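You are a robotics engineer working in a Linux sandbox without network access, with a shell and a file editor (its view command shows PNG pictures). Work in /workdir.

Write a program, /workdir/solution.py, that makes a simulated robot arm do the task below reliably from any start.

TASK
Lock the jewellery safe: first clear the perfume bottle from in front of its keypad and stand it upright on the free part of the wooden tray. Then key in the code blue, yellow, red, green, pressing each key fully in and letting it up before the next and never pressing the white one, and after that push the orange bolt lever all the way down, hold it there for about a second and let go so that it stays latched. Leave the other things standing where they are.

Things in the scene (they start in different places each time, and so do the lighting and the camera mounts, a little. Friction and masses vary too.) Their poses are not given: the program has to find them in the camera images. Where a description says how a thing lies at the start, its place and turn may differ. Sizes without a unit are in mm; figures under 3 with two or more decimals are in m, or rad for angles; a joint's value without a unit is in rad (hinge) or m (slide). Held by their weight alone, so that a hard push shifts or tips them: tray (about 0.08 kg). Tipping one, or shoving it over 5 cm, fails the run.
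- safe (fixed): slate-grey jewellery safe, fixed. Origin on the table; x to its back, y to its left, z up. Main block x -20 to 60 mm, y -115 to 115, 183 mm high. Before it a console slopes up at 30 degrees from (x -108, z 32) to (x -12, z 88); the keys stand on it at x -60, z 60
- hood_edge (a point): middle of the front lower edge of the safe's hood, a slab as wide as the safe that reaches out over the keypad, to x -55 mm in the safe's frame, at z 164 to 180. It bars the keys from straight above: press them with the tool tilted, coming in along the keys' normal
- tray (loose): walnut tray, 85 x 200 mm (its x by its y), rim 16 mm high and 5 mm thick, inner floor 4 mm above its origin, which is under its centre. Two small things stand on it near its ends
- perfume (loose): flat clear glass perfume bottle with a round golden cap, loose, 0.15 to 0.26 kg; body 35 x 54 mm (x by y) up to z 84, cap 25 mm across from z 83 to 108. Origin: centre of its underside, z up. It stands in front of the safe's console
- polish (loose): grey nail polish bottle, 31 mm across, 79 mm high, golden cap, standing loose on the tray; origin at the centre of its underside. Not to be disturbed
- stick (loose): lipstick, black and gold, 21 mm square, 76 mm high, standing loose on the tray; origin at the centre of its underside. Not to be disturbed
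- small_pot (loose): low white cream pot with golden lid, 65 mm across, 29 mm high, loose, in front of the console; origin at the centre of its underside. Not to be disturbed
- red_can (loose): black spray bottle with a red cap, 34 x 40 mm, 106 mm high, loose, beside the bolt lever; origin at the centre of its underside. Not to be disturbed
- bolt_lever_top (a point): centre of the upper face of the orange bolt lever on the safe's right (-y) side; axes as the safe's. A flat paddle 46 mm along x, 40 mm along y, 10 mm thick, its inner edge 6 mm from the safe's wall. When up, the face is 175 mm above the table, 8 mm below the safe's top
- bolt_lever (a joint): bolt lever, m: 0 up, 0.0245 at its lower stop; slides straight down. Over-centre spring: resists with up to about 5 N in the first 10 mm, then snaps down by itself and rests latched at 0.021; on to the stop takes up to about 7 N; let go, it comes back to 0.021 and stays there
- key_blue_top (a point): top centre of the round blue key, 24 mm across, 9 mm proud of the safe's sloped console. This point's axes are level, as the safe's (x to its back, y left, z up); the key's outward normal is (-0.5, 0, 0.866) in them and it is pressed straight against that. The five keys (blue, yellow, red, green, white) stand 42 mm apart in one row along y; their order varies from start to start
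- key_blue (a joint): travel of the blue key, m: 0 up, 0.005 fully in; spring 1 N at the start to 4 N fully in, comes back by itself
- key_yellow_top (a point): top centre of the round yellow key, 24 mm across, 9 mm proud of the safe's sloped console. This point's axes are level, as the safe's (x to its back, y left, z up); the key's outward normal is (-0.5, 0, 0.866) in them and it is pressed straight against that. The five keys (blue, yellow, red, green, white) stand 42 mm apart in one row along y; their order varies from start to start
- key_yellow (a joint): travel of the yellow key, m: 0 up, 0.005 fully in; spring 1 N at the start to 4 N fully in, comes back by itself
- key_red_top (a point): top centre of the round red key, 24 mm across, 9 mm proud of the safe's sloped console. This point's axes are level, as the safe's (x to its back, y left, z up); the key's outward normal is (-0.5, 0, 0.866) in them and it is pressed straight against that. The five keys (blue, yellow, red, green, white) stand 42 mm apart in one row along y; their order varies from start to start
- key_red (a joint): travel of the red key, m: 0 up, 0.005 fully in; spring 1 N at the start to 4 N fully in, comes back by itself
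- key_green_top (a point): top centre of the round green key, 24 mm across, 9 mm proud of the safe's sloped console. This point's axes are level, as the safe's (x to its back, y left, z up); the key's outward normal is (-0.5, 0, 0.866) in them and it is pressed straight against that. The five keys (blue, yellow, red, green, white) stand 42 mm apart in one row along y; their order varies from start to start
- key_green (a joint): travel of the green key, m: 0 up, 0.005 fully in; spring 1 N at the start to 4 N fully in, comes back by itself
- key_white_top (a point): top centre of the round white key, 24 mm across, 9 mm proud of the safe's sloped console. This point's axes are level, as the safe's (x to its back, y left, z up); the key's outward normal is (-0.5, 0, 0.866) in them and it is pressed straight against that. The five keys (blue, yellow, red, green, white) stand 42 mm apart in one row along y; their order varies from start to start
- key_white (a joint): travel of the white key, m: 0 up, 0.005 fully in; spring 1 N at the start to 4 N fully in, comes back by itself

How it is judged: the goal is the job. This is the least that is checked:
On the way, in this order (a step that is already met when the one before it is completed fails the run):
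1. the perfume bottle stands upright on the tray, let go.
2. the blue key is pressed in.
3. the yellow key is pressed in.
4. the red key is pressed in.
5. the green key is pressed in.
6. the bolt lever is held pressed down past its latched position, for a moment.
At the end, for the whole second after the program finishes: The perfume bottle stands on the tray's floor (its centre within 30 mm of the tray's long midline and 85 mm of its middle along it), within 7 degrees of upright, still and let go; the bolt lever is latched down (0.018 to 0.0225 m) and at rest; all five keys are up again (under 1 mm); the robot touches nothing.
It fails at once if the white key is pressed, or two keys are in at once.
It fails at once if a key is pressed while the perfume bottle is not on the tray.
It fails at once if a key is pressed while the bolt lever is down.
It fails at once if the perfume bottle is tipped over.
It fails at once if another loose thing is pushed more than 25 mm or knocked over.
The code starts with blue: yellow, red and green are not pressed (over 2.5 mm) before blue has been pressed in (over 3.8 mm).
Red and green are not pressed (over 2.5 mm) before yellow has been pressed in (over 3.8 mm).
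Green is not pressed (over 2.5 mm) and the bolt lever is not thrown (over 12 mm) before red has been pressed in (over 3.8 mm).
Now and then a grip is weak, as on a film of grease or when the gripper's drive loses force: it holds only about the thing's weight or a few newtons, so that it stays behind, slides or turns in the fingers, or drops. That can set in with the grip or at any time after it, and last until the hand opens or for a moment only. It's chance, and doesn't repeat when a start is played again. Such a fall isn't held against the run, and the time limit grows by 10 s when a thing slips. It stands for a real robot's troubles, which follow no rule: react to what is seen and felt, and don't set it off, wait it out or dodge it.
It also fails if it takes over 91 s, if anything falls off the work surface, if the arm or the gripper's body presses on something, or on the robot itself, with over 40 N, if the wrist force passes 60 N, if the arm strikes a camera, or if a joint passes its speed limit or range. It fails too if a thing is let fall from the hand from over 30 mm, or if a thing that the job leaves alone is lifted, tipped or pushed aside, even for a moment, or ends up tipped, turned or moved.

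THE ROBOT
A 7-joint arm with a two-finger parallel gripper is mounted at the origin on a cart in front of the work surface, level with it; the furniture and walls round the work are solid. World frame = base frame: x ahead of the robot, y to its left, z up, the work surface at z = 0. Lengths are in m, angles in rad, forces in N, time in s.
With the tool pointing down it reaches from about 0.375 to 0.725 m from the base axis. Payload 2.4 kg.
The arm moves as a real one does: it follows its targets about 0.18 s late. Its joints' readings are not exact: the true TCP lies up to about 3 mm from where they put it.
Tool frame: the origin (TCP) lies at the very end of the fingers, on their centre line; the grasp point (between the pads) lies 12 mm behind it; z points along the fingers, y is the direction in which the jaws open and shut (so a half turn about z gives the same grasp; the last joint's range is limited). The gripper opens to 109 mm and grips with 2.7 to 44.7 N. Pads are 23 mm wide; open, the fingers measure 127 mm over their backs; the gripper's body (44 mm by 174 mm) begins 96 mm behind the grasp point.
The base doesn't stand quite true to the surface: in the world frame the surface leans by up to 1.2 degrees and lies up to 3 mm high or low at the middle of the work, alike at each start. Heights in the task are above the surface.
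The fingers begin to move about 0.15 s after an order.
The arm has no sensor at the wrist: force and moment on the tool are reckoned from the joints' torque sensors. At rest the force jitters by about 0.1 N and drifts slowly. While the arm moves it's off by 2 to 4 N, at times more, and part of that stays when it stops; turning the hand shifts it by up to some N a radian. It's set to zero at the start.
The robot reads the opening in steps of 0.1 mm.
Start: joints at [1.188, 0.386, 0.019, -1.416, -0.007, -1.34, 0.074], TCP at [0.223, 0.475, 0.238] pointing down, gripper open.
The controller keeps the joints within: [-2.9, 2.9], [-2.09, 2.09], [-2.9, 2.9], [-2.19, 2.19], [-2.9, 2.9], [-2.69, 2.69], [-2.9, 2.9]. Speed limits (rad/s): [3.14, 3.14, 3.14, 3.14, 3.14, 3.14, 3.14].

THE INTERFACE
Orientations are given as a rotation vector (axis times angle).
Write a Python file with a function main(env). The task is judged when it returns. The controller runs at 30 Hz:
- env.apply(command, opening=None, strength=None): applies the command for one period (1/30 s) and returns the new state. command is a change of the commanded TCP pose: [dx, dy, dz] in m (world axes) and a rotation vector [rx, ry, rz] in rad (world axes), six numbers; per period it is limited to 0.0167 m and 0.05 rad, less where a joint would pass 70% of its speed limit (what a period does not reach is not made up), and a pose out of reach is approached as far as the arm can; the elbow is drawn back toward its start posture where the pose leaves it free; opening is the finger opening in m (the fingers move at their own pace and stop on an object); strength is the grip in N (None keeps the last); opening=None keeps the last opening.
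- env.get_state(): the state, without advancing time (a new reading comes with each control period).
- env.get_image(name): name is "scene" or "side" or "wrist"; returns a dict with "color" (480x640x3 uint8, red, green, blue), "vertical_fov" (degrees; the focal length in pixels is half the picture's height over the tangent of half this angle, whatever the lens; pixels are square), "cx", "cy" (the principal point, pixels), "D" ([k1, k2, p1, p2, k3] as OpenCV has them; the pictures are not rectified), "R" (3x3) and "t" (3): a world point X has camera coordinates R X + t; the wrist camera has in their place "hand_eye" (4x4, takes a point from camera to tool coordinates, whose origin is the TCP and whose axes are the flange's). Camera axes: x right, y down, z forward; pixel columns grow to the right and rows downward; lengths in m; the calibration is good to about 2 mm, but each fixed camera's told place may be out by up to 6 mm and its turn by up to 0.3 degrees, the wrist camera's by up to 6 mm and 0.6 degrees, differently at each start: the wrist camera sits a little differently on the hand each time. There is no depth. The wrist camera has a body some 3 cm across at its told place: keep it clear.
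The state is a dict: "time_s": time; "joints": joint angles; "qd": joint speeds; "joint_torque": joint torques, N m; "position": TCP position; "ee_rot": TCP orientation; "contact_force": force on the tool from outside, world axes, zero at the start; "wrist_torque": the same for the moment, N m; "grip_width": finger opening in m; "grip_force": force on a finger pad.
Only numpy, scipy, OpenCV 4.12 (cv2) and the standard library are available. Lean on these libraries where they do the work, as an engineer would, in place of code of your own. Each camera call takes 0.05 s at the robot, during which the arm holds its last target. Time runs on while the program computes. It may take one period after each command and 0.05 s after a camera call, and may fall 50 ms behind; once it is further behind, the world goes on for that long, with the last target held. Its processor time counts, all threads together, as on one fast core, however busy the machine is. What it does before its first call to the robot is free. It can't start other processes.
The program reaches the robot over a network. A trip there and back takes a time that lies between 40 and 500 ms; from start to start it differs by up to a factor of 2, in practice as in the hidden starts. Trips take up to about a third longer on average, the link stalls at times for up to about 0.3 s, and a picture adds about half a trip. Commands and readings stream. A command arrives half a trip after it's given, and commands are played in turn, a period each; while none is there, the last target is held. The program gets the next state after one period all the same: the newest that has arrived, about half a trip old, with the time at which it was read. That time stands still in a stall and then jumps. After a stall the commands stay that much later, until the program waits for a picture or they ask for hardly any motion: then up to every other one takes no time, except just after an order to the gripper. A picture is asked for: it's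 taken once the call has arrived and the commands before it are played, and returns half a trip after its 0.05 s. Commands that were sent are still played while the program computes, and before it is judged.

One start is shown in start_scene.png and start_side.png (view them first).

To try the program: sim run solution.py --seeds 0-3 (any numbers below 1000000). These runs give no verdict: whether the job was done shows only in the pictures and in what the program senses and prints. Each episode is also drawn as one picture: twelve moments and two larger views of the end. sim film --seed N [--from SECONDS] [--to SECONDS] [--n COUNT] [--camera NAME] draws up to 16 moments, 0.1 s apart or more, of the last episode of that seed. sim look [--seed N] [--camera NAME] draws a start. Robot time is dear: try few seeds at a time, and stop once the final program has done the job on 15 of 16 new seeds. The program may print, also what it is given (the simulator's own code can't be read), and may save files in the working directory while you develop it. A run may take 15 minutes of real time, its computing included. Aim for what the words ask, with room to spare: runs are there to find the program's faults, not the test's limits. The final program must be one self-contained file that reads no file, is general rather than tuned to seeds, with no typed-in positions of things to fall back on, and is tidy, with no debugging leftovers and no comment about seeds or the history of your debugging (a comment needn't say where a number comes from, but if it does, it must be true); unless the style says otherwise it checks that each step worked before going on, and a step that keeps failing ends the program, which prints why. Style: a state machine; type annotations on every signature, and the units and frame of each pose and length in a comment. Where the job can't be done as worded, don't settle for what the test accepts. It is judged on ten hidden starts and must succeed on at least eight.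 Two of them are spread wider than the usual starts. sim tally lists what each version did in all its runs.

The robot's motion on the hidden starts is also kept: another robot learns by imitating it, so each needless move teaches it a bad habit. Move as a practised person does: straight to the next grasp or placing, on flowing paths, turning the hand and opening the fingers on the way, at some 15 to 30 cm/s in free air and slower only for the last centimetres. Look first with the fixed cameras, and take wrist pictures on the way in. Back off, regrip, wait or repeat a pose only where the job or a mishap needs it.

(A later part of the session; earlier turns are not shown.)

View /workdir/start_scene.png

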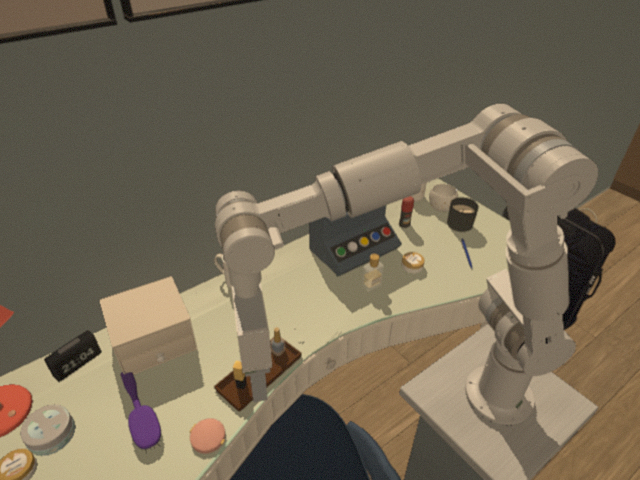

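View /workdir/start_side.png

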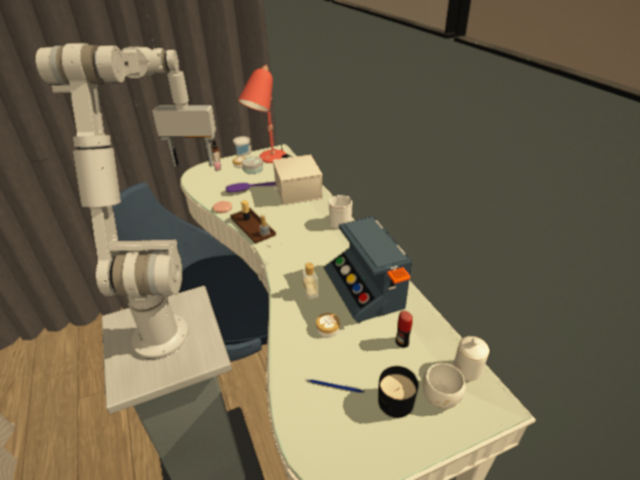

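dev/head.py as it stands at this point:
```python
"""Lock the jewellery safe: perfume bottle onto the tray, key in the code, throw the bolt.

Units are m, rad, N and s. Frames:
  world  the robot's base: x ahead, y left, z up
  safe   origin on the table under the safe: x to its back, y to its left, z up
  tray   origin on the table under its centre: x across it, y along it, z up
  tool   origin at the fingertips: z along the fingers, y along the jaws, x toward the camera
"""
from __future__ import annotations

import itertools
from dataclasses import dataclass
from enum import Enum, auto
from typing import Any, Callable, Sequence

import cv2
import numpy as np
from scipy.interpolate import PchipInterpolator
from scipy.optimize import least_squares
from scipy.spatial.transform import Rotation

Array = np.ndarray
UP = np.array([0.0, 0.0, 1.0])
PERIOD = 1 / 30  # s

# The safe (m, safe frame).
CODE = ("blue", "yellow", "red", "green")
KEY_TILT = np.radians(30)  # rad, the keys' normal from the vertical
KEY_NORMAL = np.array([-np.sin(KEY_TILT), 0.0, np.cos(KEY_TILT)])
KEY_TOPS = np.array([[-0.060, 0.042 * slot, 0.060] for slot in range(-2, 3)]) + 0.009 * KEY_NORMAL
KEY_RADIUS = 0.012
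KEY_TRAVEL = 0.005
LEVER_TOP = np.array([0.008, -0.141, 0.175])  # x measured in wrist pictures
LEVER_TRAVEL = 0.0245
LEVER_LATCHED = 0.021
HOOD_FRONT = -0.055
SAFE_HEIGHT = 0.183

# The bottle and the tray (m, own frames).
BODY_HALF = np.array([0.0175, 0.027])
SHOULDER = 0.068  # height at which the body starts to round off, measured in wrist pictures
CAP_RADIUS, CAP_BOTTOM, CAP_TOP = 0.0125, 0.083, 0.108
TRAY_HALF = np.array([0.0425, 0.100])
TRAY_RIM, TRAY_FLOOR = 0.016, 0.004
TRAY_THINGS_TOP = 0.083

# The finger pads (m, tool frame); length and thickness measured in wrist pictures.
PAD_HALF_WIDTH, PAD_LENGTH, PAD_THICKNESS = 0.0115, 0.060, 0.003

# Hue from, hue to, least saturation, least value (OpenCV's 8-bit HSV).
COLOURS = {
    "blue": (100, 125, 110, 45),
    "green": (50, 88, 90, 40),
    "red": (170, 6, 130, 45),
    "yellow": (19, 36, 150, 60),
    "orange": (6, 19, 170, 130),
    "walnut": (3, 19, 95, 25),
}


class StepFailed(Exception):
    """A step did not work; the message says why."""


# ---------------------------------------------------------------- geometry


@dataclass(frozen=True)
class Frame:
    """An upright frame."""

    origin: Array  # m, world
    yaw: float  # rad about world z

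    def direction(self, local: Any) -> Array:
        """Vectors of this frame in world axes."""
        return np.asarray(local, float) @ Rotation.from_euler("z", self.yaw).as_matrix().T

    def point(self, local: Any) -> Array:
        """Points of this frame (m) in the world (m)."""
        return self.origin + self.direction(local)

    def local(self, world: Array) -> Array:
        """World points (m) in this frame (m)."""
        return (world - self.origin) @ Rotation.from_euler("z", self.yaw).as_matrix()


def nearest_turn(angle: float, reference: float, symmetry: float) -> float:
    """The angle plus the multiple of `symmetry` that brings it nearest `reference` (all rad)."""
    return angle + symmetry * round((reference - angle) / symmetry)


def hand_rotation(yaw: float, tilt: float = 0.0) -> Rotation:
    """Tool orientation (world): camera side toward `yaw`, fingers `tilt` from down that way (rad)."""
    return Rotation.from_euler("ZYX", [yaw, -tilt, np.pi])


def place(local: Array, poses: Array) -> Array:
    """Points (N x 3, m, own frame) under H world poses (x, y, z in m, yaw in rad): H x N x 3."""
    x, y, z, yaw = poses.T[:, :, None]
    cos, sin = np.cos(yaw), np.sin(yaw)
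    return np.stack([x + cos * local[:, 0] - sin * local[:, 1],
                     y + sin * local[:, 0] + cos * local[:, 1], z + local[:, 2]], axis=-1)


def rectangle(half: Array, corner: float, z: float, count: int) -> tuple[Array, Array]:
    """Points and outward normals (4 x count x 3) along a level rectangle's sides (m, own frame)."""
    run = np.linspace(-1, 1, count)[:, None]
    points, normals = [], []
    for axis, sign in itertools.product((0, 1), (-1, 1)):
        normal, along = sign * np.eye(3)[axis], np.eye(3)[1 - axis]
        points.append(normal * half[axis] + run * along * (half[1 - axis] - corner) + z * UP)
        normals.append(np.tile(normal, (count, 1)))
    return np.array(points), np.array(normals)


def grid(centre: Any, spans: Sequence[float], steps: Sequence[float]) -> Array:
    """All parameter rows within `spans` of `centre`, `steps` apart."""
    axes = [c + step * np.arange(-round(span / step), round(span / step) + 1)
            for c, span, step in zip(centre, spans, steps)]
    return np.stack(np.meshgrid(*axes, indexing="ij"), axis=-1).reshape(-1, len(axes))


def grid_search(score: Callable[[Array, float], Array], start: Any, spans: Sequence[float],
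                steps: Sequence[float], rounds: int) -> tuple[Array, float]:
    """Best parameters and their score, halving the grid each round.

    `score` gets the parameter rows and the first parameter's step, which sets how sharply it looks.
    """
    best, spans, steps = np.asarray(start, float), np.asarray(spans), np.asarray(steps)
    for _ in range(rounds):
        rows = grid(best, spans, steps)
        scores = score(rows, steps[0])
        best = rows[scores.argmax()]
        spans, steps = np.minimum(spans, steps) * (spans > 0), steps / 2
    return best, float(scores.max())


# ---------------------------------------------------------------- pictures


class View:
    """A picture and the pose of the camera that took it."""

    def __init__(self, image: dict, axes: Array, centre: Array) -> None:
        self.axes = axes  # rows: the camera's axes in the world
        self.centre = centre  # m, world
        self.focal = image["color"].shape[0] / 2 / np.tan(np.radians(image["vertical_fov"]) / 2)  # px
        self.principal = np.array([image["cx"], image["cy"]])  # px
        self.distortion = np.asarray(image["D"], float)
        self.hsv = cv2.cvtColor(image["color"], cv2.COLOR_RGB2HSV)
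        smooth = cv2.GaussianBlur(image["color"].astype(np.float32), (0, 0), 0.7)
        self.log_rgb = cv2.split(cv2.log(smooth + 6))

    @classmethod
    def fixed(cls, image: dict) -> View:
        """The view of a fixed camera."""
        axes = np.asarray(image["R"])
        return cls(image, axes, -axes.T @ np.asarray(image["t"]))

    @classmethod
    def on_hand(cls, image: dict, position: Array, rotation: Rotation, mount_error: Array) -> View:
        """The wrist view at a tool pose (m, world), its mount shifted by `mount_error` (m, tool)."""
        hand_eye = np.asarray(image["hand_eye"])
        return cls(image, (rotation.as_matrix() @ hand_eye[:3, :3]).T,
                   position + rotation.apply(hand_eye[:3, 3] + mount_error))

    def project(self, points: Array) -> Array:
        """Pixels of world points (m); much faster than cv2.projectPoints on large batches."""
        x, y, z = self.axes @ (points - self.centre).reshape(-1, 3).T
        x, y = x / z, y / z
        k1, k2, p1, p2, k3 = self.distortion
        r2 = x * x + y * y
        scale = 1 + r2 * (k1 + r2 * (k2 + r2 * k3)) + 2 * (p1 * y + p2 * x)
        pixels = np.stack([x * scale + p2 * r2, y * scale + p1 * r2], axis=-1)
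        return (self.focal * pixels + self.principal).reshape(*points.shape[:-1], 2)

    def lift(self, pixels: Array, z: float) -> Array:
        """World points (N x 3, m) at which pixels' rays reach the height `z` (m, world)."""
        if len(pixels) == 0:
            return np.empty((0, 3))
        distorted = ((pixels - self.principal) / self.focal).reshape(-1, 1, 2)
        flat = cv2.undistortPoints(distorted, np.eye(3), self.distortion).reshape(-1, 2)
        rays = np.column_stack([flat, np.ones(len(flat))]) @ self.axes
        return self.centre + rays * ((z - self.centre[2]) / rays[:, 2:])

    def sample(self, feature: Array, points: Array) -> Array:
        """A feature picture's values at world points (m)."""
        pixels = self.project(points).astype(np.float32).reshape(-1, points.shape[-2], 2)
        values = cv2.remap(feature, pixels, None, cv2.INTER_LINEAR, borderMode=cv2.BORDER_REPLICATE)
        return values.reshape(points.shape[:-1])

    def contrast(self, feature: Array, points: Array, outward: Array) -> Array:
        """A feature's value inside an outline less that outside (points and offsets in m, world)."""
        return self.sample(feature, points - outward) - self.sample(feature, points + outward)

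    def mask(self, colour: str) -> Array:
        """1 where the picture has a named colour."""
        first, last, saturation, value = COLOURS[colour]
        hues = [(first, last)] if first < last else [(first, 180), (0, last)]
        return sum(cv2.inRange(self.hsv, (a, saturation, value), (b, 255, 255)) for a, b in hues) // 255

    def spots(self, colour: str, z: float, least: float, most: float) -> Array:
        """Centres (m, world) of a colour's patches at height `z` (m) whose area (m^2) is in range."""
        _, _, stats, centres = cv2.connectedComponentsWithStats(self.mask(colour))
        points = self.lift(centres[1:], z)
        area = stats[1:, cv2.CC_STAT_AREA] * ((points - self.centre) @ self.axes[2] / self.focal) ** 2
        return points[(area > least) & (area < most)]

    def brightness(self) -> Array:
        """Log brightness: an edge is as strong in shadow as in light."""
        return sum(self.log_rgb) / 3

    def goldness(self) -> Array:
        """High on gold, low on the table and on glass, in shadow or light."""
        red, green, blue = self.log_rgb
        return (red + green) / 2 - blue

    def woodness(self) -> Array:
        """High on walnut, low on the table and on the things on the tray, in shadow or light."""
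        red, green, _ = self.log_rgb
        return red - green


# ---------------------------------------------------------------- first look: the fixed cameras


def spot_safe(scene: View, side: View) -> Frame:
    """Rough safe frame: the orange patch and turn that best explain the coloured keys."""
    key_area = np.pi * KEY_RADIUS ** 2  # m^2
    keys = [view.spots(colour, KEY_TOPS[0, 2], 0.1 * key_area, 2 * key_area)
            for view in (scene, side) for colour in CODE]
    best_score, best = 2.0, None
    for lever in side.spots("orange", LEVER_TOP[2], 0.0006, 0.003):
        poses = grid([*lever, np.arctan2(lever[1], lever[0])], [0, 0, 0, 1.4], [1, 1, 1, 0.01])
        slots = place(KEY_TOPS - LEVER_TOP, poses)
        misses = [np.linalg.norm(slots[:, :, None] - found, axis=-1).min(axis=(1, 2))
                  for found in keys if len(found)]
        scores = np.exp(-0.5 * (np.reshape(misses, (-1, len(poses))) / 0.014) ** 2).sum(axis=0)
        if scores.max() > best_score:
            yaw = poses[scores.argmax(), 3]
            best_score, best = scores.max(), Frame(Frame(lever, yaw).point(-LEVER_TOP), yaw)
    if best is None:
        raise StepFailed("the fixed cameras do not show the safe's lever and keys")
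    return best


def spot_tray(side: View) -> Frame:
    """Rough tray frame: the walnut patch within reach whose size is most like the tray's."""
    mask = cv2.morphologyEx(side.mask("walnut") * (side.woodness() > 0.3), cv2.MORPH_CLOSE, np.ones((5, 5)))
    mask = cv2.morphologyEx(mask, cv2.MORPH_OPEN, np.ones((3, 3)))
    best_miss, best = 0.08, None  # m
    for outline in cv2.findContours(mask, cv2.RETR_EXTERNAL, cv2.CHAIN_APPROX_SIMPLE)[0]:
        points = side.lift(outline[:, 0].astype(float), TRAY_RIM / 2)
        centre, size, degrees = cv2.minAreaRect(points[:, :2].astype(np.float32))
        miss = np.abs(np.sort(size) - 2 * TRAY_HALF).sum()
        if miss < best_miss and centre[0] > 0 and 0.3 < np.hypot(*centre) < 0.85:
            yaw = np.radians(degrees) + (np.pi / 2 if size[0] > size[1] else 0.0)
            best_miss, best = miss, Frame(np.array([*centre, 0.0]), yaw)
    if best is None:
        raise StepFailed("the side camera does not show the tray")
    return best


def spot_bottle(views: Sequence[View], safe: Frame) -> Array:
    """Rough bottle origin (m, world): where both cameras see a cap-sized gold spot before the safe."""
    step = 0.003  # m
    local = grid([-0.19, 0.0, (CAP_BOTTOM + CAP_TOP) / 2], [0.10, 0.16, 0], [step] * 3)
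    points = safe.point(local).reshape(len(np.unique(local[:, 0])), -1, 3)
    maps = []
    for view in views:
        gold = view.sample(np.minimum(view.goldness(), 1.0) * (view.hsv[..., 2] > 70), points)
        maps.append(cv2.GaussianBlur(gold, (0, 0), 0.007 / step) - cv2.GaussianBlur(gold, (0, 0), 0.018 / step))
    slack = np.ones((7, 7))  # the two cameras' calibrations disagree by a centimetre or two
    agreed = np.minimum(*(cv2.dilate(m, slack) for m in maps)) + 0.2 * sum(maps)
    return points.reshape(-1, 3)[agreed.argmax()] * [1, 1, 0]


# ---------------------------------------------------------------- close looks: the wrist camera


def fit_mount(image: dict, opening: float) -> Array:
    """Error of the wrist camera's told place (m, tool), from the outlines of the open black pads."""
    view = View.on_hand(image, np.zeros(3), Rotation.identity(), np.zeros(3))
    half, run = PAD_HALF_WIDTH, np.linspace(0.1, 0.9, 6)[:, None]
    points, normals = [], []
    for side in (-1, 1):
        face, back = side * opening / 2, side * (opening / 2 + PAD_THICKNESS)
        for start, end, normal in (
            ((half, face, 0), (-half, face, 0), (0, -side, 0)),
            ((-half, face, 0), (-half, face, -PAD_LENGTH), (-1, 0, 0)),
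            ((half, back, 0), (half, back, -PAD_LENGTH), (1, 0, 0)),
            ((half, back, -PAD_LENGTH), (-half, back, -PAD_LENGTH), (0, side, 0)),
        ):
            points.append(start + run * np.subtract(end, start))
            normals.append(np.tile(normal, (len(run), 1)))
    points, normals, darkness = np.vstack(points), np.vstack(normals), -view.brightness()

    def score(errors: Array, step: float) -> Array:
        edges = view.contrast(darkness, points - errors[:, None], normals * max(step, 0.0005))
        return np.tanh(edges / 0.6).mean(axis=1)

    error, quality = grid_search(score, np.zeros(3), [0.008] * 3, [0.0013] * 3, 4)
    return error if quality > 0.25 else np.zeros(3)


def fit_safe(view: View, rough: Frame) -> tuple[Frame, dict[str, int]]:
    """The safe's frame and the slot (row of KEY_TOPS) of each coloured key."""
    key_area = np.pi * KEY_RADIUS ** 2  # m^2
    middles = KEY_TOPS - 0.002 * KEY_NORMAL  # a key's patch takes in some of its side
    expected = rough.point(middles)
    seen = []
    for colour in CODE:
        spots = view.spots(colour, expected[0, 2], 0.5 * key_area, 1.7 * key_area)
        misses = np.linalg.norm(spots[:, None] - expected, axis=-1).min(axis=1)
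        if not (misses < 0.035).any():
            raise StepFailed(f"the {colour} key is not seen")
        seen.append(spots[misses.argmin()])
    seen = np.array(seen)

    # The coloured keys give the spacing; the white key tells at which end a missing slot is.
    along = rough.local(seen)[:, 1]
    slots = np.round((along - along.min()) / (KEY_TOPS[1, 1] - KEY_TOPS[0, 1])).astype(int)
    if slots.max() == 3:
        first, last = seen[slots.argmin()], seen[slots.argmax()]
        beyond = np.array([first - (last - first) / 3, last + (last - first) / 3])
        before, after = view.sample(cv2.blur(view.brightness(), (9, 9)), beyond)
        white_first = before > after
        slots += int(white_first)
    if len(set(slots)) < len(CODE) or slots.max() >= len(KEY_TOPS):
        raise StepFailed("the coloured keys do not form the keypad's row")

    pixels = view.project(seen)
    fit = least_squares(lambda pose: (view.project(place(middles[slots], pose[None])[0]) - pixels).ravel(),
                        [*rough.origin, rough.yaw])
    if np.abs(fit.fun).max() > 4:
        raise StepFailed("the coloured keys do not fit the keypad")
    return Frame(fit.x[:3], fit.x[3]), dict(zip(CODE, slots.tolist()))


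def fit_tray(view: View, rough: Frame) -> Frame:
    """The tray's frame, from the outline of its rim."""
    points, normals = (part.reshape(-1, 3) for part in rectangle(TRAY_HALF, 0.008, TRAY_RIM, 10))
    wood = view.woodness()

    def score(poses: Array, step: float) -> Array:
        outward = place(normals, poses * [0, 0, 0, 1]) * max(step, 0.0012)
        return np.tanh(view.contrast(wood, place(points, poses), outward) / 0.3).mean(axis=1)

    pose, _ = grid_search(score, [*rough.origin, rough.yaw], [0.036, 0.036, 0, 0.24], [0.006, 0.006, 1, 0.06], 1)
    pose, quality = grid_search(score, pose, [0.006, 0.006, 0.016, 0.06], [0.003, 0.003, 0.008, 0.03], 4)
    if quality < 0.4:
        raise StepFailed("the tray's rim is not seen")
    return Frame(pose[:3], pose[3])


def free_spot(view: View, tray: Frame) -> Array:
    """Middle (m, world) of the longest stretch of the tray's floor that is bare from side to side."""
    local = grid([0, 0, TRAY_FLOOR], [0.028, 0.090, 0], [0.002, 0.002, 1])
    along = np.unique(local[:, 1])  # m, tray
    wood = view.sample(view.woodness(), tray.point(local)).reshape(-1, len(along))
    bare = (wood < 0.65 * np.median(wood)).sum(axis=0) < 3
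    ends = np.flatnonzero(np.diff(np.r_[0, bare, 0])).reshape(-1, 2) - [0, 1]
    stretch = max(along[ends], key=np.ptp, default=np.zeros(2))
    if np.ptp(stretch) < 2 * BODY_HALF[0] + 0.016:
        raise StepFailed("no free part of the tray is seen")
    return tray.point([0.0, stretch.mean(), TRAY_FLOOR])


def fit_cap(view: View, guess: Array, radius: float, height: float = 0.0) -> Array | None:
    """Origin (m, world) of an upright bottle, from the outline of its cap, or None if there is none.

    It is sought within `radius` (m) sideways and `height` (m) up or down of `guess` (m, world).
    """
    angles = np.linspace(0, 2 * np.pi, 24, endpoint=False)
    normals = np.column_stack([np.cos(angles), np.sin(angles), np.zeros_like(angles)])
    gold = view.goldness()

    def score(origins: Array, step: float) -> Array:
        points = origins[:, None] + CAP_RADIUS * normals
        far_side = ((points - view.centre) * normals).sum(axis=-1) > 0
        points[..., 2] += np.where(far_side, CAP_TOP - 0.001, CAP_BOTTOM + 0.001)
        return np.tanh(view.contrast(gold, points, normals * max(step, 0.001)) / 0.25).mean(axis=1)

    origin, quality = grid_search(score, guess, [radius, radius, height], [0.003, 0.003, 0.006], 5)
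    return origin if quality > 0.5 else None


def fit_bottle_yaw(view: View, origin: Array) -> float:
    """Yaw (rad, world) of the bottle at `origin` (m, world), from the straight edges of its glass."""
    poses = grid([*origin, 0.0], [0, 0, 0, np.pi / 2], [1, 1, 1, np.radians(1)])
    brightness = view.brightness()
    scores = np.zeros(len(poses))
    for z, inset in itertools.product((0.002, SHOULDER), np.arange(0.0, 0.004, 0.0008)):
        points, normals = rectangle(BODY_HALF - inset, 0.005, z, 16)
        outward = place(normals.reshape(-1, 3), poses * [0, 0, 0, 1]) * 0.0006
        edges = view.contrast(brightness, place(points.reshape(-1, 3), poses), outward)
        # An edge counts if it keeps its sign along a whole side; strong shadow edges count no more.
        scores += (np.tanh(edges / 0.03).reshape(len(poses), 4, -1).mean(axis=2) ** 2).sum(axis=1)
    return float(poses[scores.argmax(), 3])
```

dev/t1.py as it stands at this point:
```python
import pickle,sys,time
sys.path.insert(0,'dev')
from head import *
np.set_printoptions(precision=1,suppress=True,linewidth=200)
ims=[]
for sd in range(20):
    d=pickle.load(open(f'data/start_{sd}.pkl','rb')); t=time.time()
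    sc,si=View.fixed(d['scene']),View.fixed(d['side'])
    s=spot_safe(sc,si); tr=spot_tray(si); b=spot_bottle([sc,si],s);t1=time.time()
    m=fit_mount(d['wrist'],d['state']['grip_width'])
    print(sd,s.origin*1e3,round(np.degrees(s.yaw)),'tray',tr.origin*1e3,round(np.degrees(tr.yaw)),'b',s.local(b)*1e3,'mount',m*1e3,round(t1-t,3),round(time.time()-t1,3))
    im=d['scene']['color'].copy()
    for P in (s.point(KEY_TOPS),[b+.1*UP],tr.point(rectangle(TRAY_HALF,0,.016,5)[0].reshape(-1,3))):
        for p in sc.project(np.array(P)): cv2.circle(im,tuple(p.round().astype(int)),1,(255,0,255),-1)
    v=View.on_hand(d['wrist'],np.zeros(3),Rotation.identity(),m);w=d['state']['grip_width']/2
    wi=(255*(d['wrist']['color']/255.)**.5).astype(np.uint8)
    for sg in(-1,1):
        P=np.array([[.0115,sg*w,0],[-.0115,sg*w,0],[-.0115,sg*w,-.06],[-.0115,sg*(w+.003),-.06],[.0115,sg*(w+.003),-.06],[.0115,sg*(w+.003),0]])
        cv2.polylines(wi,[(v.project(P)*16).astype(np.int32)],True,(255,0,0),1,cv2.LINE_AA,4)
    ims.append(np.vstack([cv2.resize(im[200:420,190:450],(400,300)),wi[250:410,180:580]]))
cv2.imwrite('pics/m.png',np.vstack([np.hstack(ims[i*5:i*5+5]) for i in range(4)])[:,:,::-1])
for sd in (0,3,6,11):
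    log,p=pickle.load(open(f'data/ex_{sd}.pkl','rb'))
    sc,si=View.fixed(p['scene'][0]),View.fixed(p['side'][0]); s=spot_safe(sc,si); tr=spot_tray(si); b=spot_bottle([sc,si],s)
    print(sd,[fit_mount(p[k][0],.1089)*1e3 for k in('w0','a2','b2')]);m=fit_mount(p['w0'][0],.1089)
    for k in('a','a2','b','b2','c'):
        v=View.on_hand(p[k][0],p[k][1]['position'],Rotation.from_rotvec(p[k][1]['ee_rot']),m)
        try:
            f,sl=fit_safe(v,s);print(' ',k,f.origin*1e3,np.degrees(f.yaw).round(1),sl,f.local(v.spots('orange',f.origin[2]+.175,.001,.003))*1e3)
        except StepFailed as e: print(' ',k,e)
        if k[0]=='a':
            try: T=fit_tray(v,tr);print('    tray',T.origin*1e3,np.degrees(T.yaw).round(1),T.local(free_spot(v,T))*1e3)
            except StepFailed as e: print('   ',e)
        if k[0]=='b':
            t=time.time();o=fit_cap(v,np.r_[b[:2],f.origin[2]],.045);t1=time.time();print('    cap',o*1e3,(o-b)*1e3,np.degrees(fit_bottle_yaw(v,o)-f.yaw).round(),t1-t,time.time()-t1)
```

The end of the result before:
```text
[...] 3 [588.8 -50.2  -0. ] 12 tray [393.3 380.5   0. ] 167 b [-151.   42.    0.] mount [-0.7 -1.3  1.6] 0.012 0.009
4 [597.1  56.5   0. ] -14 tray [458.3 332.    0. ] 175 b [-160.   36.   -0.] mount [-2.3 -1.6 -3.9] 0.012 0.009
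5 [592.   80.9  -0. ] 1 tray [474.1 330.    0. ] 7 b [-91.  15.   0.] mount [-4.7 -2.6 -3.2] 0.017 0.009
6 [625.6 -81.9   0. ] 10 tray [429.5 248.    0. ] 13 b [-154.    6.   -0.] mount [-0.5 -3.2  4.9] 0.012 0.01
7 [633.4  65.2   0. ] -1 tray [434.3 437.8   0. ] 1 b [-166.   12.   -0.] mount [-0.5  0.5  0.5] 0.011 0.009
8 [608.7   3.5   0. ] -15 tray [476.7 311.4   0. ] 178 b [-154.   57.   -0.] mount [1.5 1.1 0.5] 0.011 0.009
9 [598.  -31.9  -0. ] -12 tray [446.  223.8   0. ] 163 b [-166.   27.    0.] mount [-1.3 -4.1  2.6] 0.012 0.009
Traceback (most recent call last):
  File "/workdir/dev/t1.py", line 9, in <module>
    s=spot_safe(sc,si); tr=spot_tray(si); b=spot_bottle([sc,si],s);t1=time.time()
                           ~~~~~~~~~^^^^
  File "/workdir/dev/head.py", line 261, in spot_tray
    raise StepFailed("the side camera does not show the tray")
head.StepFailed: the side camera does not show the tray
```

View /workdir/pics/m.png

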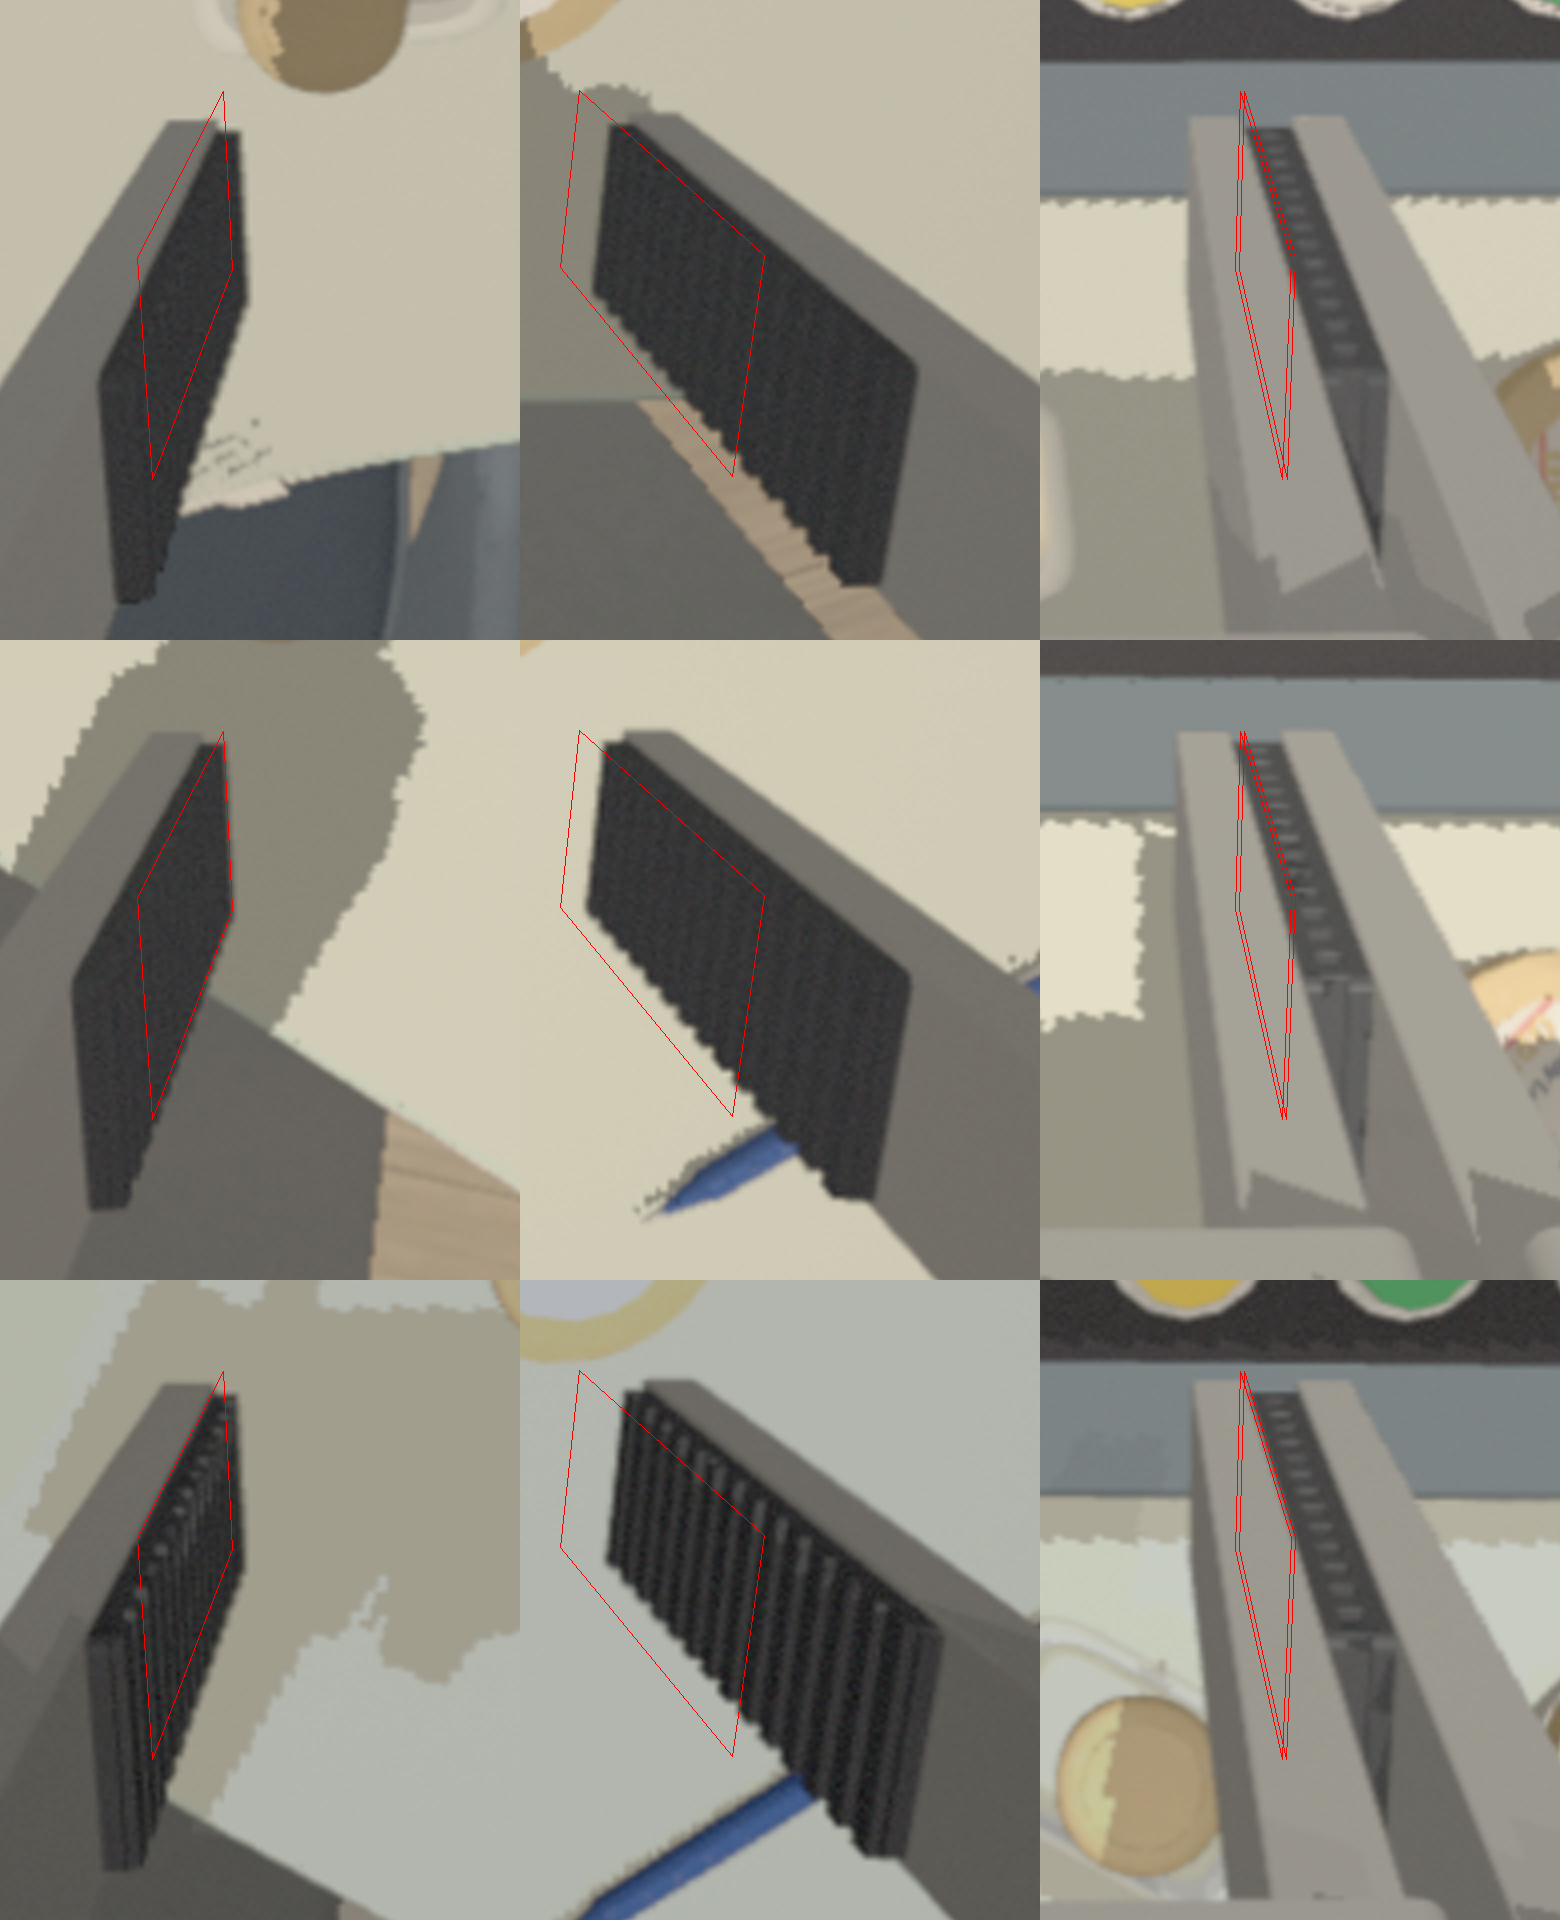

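```bash
cd /workdir; python3 - <<'E'
s=open('dev/head.py').read()
a=s.index('def spot_tray');b=s.index('def spot_bottle')
s=s[:a]+'''def spot_tray(views: Sequence[View]) -> Frame:
    """Rough tray frame: the dark walnut patch within reach whose size is most like the tray's."""
    best_miss, best = 0.09, None  # m
    for view, least in itertools.product(views, (0.15, 0.22, 0.3, 0.45)):
        mask = ((view.woodness() > least) & (view.hsv[..., 2] < 160)).astype(np.uint8)
        mask = cv2.morphologyEx(mask, cv2.MORPH_OPEN, np.ones((3, 3)))
        mask = cv2.morphologyEx(mask, cv2.MORPH_CLOSE, np.ones((5, 5)))
        for outline in cv2.findContours(mask, cv2.RETR_EXTERNAL, cv2.CHAIN_APPROX_SIMPLE)[0]:
            if cv2.contourArea(outline) < 200:
                continue
            points = view.lift(outline[:, 0].astype(float), TRAY_RIM / 2)
            centre, size, degrees = cv2.minAreaRect(points[:, :2].astype(np.float32))
            miss = np.abs(np.sort(size) - 2 * TRAY_HALF).sum()
            if miss < best_miss and centre[0] > 0.2 and 0.35 < np.hypot(*centre) < 0.75:
                yaw = np.radians(degrees) + (np.pi / 2 if size[0] > size[1] else 0.0)
                best_miss, best = miss, Frame(np.array([*centre, 0.0]), yaw)
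    if best is None:
        raise StepFailed("the fixed cameras do not show the tray")
    return best


'''+s[b:]
s=s.replace('''    "walnut": (3, 19, 95, 25),\n''','')
s=s.replace('''    return points.reshape(-1, 3)[agreed.argmax()] * [1, 1, 0]''','''    clear_of_console = local[:, 0] < CONSOLE_FRONT - BODY_HALF[0]
    return points.reshape(-1, 3)[(agreed.ravel() * clear_of_console).argmax()] * [1, 1, 0]''')
s=s.replace("HOOD_FRONT = -0.055","CONSOLE_FRONT, HOOD_FRONT = -0.108, -0.055")
open('dev/head.py','w').write(s)
E
sed -i 's/spot_tray(si)/spot_tray([sc,si])/' dev/t1.py; python3 dev/t1.py
```

View /workdir/pics/m.png

```text
0 [610.1  -4.5  -0. ] -21 tray [514.6 332.6   0. ] 5 b [-160.   39.    0.] mount [ 2.8 -2.9  0.7] 0.022 0.012
1 [586.3  65.1   0. ] 0 tray [465.1 350.2   0. ] 15 b [-166.   45.   -0.] mount [1.5 2.6 1.8] 0.018 0.011
2 [633.6  12.3   0. ] -11 tray [519.6 342.8   0. ] 167 b [-163.   66.   -0.] mount [ 3.9 -1.8 -1.6] 0.016 0.008
3 [588.8 -50.2  -0. ] 12 tray [391.9 379.1   0. ] 168 b [-151.   42.    0.] mount [-0.7 -1.3  1.6] 0.015 0.008
4 [597.1  56.5   0. ] -14 tray [475.7 331.5   0. ] 176 b [-160.   36.   -0.] mount [-2.3 -1.6 -3.9] 0.015 0.008
5 [592.   80.9  -0. ] 1 tray [474.2 329.2   0. ] 7 b [-157.   24.    0.] mount [-4.7 -2.6 -3.2] 0.02 0.008
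6 [625.6 -81.9   0. ] 10 tray [429.1 248.2   0. ] 13 b [-154.    6.   -0.] mount [-0.5 -3.2  4.9] 0.015 0.009
7 [633.4  65.2   0. ] -1 tray [434.6 438.9   0. ] 1 b [-166.   12.   -0.] mount [-0.5  0.5  0.5] 0.015 0.01
8 [608.7   3.5   0. ] -15 tray [482.9 316.2   0. ] 4 b [-154.   57.   -0.] mount [1.5 1.1 0.5] 0.015 0.008
9 [598.  -31.9  -0. ] -12 tray [464.1 220.2   0. ] 167 b [-166.   27.    0.] mount [-1.3 -4.1  2.6] 0.014 0.009
10 [615.3  -0.    0. ] -3 tray [462.9 284.3   0. ] 6 b [-157.   57.   -0.] mount [ 2.9  2.6 -3.7] 0.014 0.008
11 [613.   53.3  -0. ] -20 tray [473.8 335.2   0. ] 168 b [-163.   -9.    0.] mount [ 4.1 -3.2  0.3] 0.015 0.009
12 [636.5  53.5  -0. ] -3 tray [537.8 338.5   0. ] 9 b [-160.   21.    0.] mount [-2.3 -0.7  2.8] 0.017 0.009
13 [590.9  18.2   0. ] 9 tray [473.7 341.4   0. ] 171 b [-154.   27.   -0.] mount [-1.3 -4.7  3.6] 0.016 0.01
14 [ 540.6 -154.8    0. ] 14 tray [423.6 269.9   0. ] 14 b [-148.    3.   -0.] mount [ 2.1 -2.4  0.2] 0.019 0.009
15 [557.6 -60.7   0. ] -27 tray [421.4 403.5   0. ] 173 b [-160.   33.   -0.] mount [-1.6  4.2  3.2] 0.023 0.011
16 [626.9 -63.2   0. ] -7 tray [469.  313.7   0. ] 6 b [-160.   66.   -0.] mount [ 2.1 -0.2  2.3] 0.019 0.009
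17 [592.9 -75.7  -0. ] -7 tray [456.7 324.6   0. ] 13 b [-157.   48.    0.] mount [-3.7  0.   3.2] 0.018 0.009
18 [587.5 -50.    0. ] -29 tray [437.5 451.8   0. ] 2 b [-154.   -0.   -0.] mount [ 3.2 -1.9  3.1] 0.017 0.01
19 [629.6  35.9   0. ] -7 tray [521.  307.2   0. ] 5 b [-160.    0.   -0.] mount [ 1.3  2.1 -1.1] 0.017 0.009
0 [array([ 2.8, -2.9,  0.7]), array([ 2.8, -3.1,  0.8]), array([ 2.9, -2.9,  0.7])]
  a [620.5  -8.5  -6.3] -21.3 {'blue': 3, 'yellow': 2, 'red': 4, 'green': 0} []
    tray [532.2 327.7  -4. ] 2.8 [-0.  5.  4.]
  a2 [618.6   5.1  -6.8] -19.3 {'blue': 3, 'yellow': 2, 'red': 4, 'green': 0} []
    tray [519.1 337.8  -2. ] 5.0 [-0.  6.  4.]
  b [617.1  -4.3  -8.7] -20.3 {'blue': 3, 'yellow': 2, 'red': 4, 'green': 0} []
    cap [476.   88.4  -8.7] [ 1.9  0.  -8.7] 6.0 0.0027327537536621094 0.007206439971923828
  b2 [619.9   5.1  -3.8] -19.4 {'blue': 3, 'yellow': 2, 'red': 4, 'green': 0} []
    cap [477.5  95.7  -3.8] [ 3.4  7.3 -3.8] 7.0 0.0026662349700927734 0.00718235969543457
  c [619.1   4.3  -3.4] -19.3 {'blue': 3, 'yellow': 2, 'red': 4, 'green': 0} [[   1.3 -139.3  175. ]]
3 [array([-0.7, -1.3,  1.6]), array([-0.7, -1.3,  1.6]), array([-0.8, -1.3,  1.6])]
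  a [589.6 -57.5  -6.1] 14.3 {'blue': 0, 'yellow': 4, 'red': 2, 'green': 3} []
    the tray's rim is not seen
  a2 [586.5 -41.5  -5.7] 15.2 {'blue': 0, 'yellow': 4, 'red': 2, 'green': 3} []
    the tray's rim is not seen
  b [591.6 -50.8  -9. ] 14.4 {'blue': 0, 'yellow': 4, 'red': 2, 'green': 3} []
    cap [430.1 -45.2  -9. ] [-2.3 -4.5 -9. ] 14.0 0.002802610397338867 0.007352352142333984
  b2 [588.1 -41.8  -4.2] 15.2 {'blue': 0, 'yellow': 4, 'red': 2, 'green': 3} []
    cap [426.6 -38.4  -4.2] [-5.8  2.3 -4.2] 20.0 0.0026493072509765625 0.0071277618408203125
  c [587.6 -40.7  -3.9] 15.4 {'blue': 0, 'yellow': 4, 'red': 2, 'green': 3} [[   1.  -139.5  175. ]]
6 [array([-0.5, -3.2,  4.9]), array([-0.3, -2.9,  3.6]), array([-0.3, -3.1,  5.7])]
  a [624.  -99.4 -13.4] 11.7 {'blue': 4, 'yellow': 2, 'red': 0, 'green': 1} []
    tray [429.9 234.7  -4. ] 11.7 [0. 0. 4.]
  a2 [619.7 -80.8  -7. ] 13.2 {'blue': 4, 'yellow': 2, 'red': 0, 'green': 1} []
    tray [422.  245.6  -2. ] 12.5 [0. 4. 4.]
  b [623.1 -88.6  -9.1] 12.5 {'blue': 4, 'yellow': 2, 'red': 0, 'green': 1} []
    cap [ 468.5 -112.2   -9.1] [-4.5 -8.8 -9.1] -29.0 0.002755403518676758 0.007431983947753906
  b2 [620.5 -80.9  -4.8] 13.2 {'blue': 4, 'yellow': 2, 'red': 0, 'green': 1} []
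    cap [ 466.3 -106.2   -4.8] [-6.8 -2.8 -4.8] -31.0 0.0027875900268554688 0.007302045822143555
  c [620.7 -81.3  -5.3] 13.1 {'blue': 4, 'yellow': 2, 'red': 0, 'green': 1} []
11 [array([ 4.1, -3.2,  0. ]), array([ 4.2, -2.8, -2.8]), array([ 4.4, -2.8, -2.8])]
  a [616.9  42.5  -3.5] -21.3 {'blue': 1, 'yellow': 4, 'red': 2, 'green': 0} []
    tray [483.6 322.  -11. ] 166.4 [0. 0. 4.]
  a2 [615.3  52.7  -4. ] -19.6 {'blue': 1, 'yellow': 4, 'red': 2, 'green': 0} []
    tray [473.8 328.4  -9. ] 168.1 [0. 0. 4.]
  b [616.3  51.2  -6.9] -19.9 {'blue': 1, 'yellow': 4, 'red': 2, 'green': 0} []
    cap [457.  101.4  -6.9] [ 0.6  1.9 -6.9] -7.0 0.002645730972290039 0.00715184211730957
  b2 [616.2  52.5  -6.2] -19.8 {'blue': 1, 'yellow': 4, 'red': 2, 'green': 0} []
    cap [456.8 102.4  -6.2] [ 0.4  2.8 -6.2] -6.0 0.0027170181274414062 0.007320404052734375
  c [616.7  51.   -5.2] -20.0 {'blue': 1, 'yellow': 4, 'red': 2, 'green': 0} []
```

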